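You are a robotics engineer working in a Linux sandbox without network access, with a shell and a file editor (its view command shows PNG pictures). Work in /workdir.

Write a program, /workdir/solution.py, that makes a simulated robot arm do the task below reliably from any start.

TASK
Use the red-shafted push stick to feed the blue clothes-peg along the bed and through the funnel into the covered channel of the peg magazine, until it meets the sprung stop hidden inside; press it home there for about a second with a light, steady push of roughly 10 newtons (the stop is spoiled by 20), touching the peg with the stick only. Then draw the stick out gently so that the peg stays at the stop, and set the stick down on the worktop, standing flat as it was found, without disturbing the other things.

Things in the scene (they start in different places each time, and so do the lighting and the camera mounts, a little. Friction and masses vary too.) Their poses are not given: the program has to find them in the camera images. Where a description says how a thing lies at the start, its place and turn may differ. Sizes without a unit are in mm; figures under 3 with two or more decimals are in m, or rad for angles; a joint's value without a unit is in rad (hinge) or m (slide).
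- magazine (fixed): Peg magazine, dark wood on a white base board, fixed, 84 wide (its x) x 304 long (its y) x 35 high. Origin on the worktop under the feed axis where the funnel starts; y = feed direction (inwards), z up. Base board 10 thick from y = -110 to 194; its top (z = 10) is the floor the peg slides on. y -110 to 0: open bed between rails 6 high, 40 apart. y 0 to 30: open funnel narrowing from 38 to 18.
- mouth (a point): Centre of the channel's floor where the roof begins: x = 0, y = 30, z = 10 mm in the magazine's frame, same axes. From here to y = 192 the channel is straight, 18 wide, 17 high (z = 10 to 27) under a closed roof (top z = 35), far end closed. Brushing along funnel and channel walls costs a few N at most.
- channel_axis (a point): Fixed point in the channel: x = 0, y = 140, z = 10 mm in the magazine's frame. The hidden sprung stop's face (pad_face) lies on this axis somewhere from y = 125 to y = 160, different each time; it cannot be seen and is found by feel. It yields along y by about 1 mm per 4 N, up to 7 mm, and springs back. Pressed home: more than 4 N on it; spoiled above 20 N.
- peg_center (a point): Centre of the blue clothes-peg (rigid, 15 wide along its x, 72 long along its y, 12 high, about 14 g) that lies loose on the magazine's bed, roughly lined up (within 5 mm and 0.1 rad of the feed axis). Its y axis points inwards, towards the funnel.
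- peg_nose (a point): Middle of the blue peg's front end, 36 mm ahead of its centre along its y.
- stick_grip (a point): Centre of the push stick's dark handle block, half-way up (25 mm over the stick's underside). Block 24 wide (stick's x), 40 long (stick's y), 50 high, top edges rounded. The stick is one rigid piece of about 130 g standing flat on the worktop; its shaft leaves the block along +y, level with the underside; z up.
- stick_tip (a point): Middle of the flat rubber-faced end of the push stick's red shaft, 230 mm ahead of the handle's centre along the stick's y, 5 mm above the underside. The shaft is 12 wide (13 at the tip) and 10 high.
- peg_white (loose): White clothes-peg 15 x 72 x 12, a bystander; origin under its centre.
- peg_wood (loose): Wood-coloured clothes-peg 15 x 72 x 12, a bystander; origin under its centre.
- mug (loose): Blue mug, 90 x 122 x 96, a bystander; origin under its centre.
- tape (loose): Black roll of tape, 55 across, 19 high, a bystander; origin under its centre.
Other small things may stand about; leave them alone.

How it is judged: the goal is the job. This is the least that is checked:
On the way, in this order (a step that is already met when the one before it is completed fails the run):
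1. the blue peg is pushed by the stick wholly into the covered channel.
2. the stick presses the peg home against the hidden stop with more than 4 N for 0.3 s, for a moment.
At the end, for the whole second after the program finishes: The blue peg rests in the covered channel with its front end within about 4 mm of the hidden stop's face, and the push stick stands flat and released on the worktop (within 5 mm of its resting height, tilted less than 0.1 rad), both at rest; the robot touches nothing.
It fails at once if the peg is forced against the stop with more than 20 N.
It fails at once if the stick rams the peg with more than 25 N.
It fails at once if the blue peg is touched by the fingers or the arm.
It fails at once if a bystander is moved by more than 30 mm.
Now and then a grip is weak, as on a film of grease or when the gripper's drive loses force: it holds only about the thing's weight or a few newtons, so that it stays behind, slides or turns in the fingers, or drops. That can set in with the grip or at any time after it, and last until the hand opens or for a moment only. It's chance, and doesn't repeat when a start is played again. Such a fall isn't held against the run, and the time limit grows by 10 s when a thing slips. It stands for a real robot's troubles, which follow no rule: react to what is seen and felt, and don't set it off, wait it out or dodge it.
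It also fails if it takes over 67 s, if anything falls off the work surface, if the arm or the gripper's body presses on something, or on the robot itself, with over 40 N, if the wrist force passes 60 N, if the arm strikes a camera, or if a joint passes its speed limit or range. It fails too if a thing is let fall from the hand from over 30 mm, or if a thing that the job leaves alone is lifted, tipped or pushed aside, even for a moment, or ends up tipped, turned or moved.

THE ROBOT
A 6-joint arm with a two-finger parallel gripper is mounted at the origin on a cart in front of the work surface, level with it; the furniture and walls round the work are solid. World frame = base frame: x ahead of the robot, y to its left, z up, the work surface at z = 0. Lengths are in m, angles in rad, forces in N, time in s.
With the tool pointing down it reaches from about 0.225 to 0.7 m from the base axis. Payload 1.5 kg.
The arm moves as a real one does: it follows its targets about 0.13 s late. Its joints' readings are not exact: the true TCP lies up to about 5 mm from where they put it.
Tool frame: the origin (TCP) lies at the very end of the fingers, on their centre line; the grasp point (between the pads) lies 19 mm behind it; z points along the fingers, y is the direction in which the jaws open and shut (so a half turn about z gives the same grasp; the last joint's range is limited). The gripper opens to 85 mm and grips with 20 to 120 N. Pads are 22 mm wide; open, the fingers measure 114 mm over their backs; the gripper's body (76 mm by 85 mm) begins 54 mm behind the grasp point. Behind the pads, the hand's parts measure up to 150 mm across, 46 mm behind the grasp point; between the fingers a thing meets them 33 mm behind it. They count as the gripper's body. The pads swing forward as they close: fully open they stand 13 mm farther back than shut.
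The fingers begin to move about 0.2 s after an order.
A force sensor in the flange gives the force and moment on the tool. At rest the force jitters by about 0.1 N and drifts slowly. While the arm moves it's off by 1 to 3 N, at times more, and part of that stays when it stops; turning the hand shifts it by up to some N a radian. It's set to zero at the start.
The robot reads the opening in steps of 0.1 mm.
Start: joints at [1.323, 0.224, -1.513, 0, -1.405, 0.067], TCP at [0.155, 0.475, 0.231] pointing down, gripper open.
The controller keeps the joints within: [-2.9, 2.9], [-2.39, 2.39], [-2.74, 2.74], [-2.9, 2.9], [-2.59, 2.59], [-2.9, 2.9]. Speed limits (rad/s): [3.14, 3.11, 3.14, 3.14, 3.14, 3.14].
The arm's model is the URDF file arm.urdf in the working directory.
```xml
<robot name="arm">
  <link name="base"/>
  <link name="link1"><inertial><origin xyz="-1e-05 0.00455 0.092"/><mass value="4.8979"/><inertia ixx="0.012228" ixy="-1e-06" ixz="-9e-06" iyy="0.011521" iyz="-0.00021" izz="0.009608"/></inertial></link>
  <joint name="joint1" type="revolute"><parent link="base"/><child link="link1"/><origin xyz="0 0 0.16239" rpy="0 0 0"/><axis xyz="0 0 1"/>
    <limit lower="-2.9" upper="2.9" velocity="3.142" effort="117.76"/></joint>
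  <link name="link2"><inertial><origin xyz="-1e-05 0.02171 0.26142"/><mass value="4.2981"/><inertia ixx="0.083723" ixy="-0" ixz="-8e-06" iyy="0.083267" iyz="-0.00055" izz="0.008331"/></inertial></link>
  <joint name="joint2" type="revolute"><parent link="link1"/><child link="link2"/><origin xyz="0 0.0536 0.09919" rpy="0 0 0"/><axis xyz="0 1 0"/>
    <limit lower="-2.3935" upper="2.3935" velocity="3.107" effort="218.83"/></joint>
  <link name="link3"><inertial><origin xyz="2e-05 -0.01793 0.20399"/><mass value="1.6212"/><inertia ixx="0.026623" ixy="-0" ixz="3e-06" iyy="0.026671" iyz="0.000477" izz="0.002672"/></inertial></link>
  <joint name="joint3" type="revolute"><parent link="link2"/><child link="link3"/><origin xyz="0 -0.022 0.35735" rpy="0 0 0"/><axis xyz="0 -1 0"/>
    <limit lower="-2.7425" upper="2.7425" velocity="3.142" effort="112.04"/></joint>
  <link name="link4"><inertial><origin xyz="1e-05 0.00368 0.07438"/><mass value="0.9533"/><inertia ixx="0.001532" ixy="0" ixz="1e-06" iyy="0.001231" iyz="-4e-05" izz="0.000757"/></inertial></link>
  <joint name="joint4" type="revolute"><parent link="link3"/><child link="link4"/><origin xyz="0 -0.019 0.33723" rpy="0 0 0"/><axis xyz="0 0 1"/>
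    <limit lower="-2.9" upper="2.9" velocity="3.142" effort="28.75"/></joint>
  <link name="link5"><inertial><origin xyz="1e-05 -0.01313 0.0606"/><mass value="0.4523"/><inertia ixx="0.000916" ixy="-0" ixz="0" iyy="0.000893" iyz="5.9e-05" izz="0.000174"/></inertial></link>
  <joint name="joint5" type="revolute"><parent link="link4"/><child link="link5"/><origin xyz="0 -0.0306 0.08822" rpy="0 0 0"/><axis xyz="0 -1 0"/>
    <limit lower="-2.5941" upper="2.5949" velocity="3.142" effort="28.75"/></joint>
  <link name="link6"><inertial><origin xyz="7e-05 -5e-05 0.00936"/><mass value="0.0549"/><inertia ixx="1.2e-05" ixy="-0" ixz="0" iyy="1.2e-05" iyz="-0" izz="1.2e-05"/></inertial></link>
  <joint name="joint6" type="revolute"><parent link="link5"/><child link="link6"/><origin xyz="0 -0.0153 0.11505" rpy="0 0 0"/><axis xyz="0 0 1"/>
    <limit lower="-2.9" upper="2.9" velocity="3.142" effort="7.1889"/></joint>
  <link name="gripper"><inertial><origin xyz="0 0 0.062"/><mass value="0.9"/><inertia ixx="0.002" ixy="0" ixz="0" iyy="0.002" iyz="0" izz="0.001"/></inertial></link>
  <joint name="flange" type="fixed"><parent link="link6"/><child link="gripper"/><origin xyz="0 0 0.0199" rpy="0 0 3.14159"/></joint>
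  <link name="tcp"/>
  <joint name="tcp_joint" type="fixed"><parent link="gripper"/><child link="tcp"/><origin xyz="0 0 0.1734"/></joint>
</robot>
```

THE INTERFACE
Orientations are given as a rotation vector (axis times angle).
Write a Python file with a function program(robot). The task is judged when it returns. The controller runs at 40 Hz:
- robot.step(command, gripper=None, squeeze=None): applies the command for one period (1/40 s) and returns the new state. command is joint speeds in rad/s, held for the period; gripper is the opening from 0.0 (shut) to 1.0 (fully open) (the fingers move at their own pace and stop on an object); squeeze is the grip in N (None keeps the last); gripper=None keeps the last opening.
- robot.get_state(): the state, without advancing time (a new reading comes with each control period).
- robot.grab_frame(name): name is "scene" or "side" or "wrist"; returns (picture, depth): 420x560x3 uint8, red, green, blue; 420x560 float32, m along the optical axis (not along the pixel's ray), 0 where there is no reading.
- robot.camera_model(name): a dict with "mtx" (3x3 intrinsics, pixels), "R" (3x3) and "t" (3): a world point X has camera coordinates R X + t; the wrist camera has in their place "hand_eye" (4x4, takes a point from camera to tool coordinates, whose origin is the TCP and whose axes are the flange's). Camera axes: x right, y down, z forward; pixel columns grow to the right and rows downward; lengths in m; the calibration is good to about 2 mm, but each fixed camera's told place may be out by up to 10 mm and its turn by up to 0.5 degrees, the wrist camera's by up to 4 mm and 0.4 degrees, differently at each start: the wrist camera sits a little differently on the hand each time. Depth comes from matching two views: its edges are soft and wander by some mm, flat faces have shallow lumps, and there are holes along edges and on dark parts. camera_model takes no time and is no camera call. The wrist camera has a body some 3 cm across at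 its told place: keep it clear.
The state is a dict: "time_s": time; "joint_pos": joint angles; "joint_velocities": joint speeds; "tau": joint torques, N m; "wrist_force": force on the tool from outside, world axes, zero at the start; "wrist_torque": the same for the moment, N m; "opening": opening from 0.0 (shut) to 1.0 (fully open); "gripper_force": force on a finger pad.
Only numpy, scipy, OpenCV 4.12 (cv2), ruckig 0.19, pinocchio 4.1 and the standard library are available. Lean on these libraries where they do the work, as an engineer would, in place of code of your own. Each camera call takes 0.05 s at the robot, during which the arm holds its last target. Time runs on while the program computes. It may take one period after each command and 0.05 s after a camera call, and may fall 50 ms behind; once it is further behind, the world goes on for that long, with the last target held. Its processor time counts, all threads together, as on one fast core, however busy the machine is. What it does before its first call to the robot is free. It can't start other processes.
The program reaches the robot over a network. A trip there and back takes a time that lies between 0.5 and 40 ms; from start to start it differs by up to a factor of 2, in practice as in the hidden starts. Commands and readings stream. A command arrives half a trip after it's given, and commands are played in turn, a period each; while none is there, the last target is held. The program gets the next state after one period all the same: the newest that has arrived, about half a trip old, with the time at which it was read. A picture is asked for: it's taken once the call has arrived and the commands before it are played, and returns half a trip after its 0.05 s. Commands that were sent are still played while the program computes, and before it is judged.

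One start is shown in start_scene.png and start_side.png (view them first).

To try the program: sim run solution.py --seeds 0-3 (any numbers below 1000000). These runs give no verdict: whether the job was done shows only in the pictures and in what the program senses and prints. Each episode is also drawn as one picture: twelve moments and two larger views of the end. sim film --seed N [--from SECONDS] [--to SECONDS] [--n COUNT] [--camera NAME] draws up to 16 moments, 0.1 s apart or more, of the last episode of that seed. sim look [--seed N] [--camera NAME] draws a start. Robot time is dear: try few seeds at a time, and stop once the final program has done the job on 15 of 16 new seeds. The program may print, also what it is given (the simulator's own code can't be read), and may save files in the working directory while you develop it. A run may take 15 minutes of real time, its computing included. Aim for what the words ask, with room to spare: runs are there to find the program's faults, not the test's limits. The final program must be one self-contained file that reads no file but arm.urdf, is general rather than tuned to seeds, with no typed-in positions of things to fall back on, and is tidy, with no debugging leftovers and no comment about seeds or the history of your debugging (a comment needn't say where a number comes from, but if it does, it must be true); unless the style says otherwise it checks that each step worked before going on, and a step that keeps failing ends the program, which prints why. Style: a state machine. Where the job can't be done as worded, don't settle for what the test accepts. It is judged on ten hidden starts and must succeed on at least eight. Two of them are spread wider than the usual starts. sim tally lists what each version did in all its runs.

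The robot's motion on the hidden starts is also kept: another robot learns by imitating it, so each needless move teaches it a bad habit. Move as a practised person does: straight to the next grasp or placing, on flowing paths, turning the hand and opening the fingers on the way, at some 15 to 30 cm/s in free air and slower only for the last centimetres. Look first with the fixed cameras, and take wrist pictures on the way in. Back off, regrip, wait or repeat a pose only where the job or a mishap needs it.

View /workdir/start_scene.png

View /workdir/start_side.png

```bash
cd /workdir; ls -la; sim --help; sim run --help; sim look --help; sim film --help; nproc; python -V; cat arm.urdf | head -5
```

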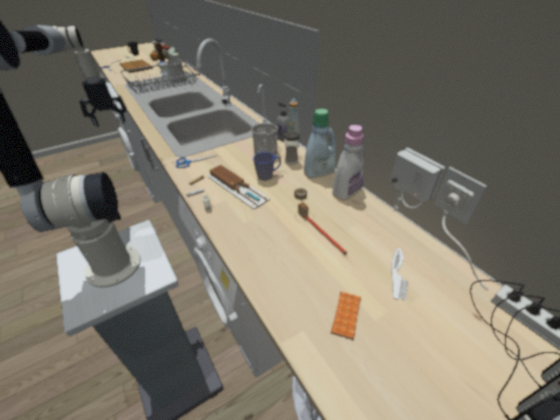

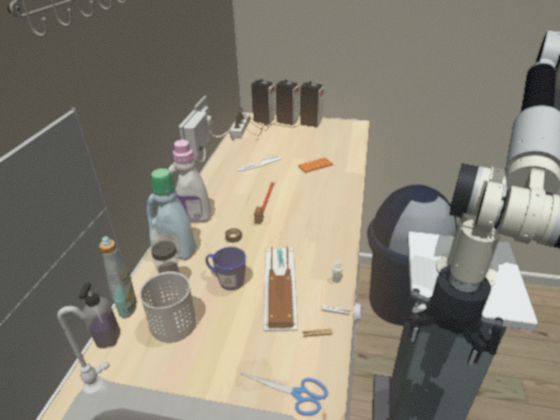

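```text
total 684
drwxr-xr-x  3 agent agent   4096 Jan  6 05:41 .
drwxr-xr-x 23 root  root    4096 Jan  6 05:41 ..
-rw-r--r--  1 agent agent   3036 Jan  1  1970 arm.urdf
drwxr-xr-x  2 agent agent   4096 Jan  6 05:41 pics
-rw-r--r--  1 agent agent 332711 Jan  1  1970 start_scene.png
-rw-r--r--  1 agent agent 347968 Jan  1  1970 start_side.png
usage: sim [-h] {run,look,film,tally} ...

positional arguments:
  {run,look,film,tally}

options:
  -h, --help            show this help message and exit
usage: sim run [-h] [--seeds SEEDS] [--film] program

positional arguments:
  program

options:
  -h, --help     show this help message and exit
  --seeds SEEDS
  --film
usage: sim look [-h] [--seed SEED] [--camera CAMERA]

options:
  -h, --help       show this help message and exit
  --seed SEED
  --camera CAMERA
usage: sim film [-h] [--seed SEED] [--from START] [--to STOP] [--n N]
                [--camera CAMERA]

options:
  -h, --help       show this help message and exit
  --seed SEED
  --from START
  --to STOP
  --n N
  --camera CAMERA
4
Python 3.13.15
<robot name="arm">
  <link name="base"/>
  <link name="link1"><inertial><origin xyz="-1e-05 0.00455 0.092"/><mass value="4.8979"/><inertia ixx="0.012228" ixy="-1e-06" ixz="-9e-06" iyy="0.011521" iyz="-0.00021" izz="0.009608"/></inertial></link>
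  <joint name="joint1" type="revolute"><parent link="base"/><child link="link1"/><origin xyz="0 0 0.16239" rpy="0 0 0"/><axis xyz="0 0 1"/>
    <limit lower="-2.9" upper="2.9" velocity="3.142" effort="117.76"/></joint>
```

```bash
cd /workdir; for s in 0 1 2 3 4 5; do sim look --seed $s; done; ls -la pics; sim tally
```

```text
picture: /workdir/pics/look_1.png
picture: /workdir/pics/look_2.png
picture: /workdir/pics/look_3.png
picture: /workdir/pics/look_4.png
picture: /workdir/pics/look_5.png
picture: /workdir/pics/look_6.png
total 1912
drwxr-xr-x 2 agent agent   4096 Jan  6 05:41 .
drwxr-xr-x 3 agent agent   4096 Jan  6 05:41 ..
-rw-r--r-- 1 agent agent 313954 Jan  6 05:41 look_1.png
-rw-r--r-- 1 agent agent 321463 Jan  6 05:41 look_2.png
-rw-r--r-- 1 agent agent 327141 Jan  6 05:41 look_3.png
-rw-r--r-- 1 agent agent 324883 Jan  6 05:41 look_4.png
-rw-r--r-- 1 agent agent 323059 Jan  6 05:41 look_5.png
-rw-r--r-- 1 agent agent 329292 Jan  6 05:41 look_6.png
no runs yet
```

```bash
cd /workdir; for s in 0 1 2 3 4 5; do sim look --seed $s --camera side; done; sim look --seed 0 --camera wrist; python -c "
import cv2,numpy as np
for k,(a) in enumerate([1,7]):
    im=[cv2.imread(f'pics/look_{i}.png') for i in range(a,a+6)]
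    print(im[0].shape)
    cv2.imwrite(f'm{k}.png',np.vstack([np.hstack(im[:3]),np.hstack(im[3:])]))
"
```

View /workdir/m0.png

View /workdir/m1.png

```text
picture: /workdir/pics/look_7.png
picture: /workdir/pics/look_8.png
picture: /workdir/pics/look_9.png
picture: /workdir/pics/look_10.png
picture: /workdir/pics/look_11.png
picture: /workdir/pics/look_12.png
picture: /workdir/pics/look_13.png
(420, 560, 3)
(420, 560, 3)
```

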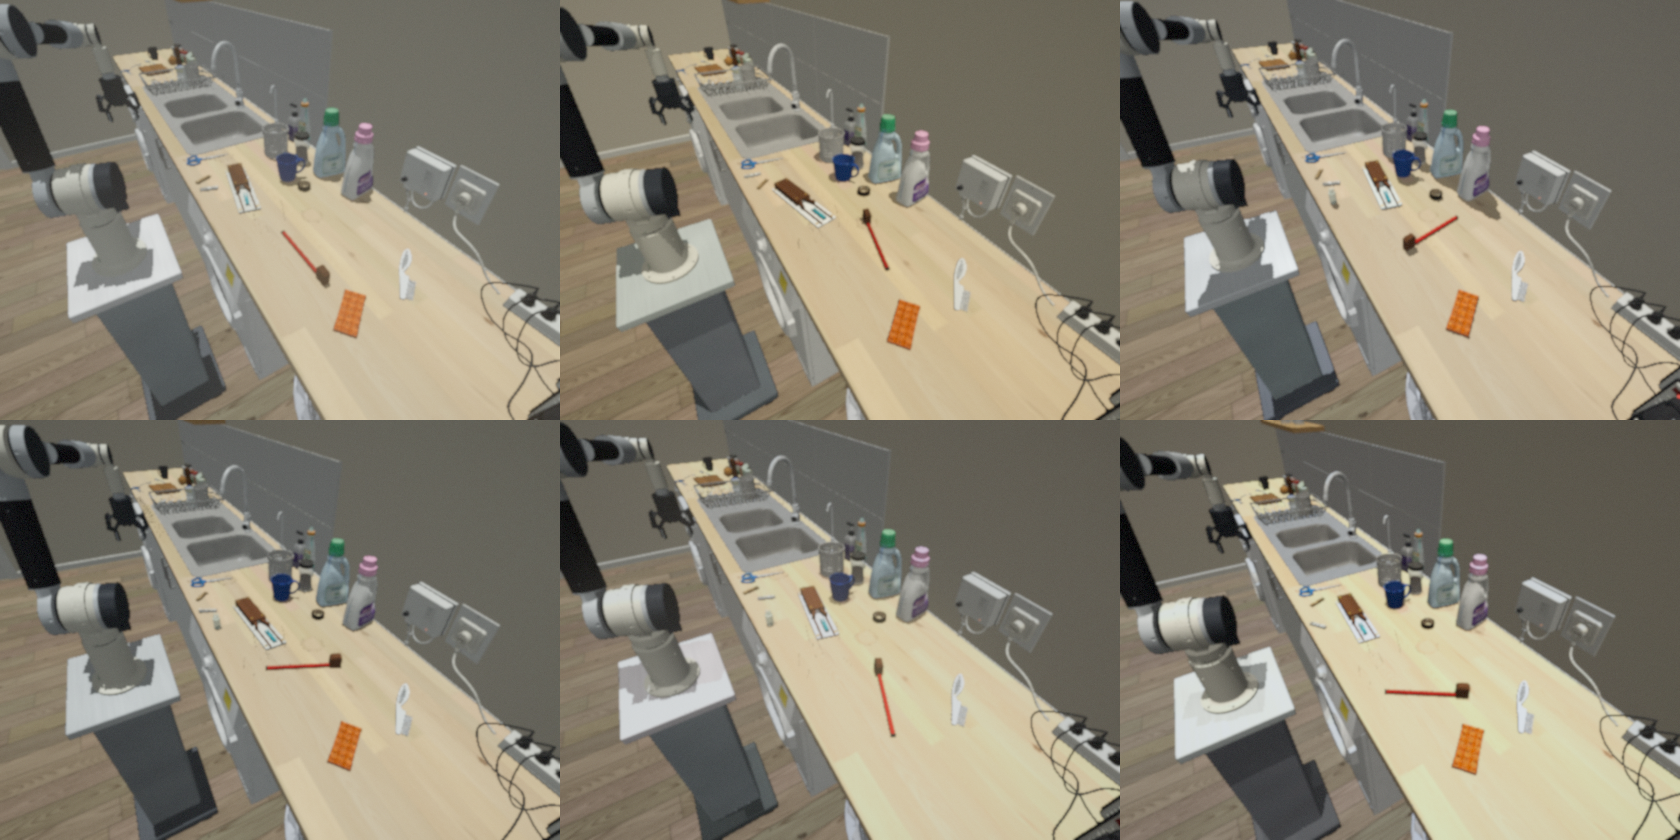

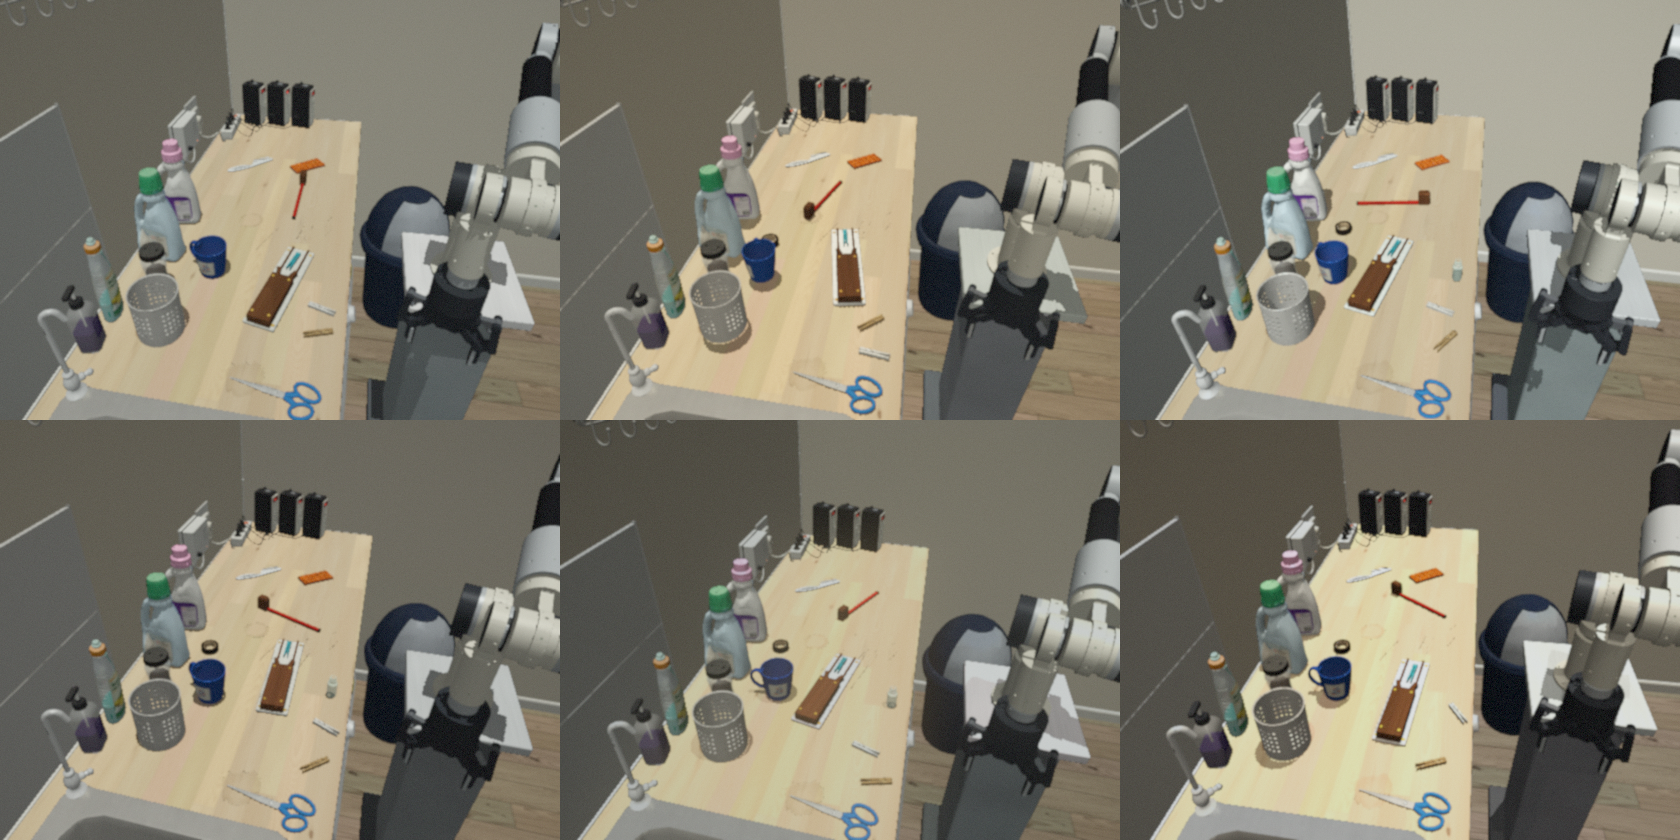

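```bash
cd /workdir; mkdir -p dev data; cat > dev/grab.py <<'E'
import numpy as np, pickle, time, os
def program(robot):
    d={}
    for n in ("scene","side","wrist"):
        d[n]=(robot.grab_frame(n),robot.camera_model(n))
    d['state']=robot.get_state()
    k=len([f for f in os.listdir('/workdir/data') if f.startswith('g')])
    pickle.dump(d,open(f'/workdir/data/g{k}.pkl','wb'))
    if k==0:
        for n in ("scene","side","wrist"): print(n,d[n][1])
        print(d['state'])
E
sim run dev/grab.py --seeds 0; ls data
```

View /workdir/pics/look_13.png

```text
seed 0: ran (1.5 s)
  peaks (forces smoothed over 0.04 s; joint_speed as a share of its limit): {'wrist_N': 0.03, 'joint_speed': 0.0}
  printed:
    scene {'mtx': array([[307.05904686,   0.        , 280.96899385],
           [  0.        , 307.05904686, 209.03602126],
           [  0.        ,   0.        ,   1.        ]]), 'R': array([[ 0.86773846, -0.49619587, -0.02862893],
           [-0.33135556, -0.53461364, -0.77742636],
           [ 0.37045033,  0.68408911, -0.62832208]]), 't': array([-0.50548906,  0.15818873,  0.97651683])}
    side {'mtx': array([[430.45930392,   0.        , 277.40316413],
           [  0.        , 430.45930392, 214.4175655 ],
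           [  0.        ,   0.        ,   1.        ]]), 'R': array([[-0.98285591, -0.18417306, -0.0086338 ],
           [-0.1011632 ,  0.57783175, -0.80986201],
           [ 0.15414365, -0.79510424, -0.58655689]]), 't': array([0.50331778, 0.14866668, 1.19233357])}
    wrist {'mtx': array([[397.21934726,   0.        , 282.85350311],
           [  0.        , 397.21934726, 205.05883308],
           [  0.        ,   0.        ,   1.        ]]), 'hand_eye': array([[-3.80486074e-04, -9.54682467e-01, -2.97626010e-01,
             7.62392863e-02],
           [ 9.99999913e-01, -4.13883605e-04,  4.91938872e-05,
            -7.87899464e-03],
           [-1.70147068e-04, -2.97625965e-01,  9.54682542e-01,
            -1.41716763e-01],
           [ 0.00000000e+00,  0.00000000e+00,  0.00000000e+00,
             1.00000000e+00]])}
    {'time_s': 0.1917, 'joint_pos': array([ 1.32260327e+00,  2.24364160e-01, -1.51387652e+00,  1.14896902e-04,
           -1.40459958e+00,  6.65984551e-02]), 'joint_velocities': array([-5.70045297e-04, -4.60318141e-05, -3.79294686e-05, -4.33574346e-04,
            6.29372579e-04, -5.08619791e-05]), 'tau': array([ 7.20523428e-04, -2.67517869e+01,  1.77738757e+01, -5.79845922e-01,
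           -8.46271840e-03, -6.44626220e-05]), 'wrist_force': array([0.1410577 , 0.05965159, 0.01299963]), 'wrist_torque': array([ 0.01770291, -0.00090818,  0.01057976]), 'gripper_force': 0.0, 'opening': 0.9993793911007026}
1 run
g0.pkl
```

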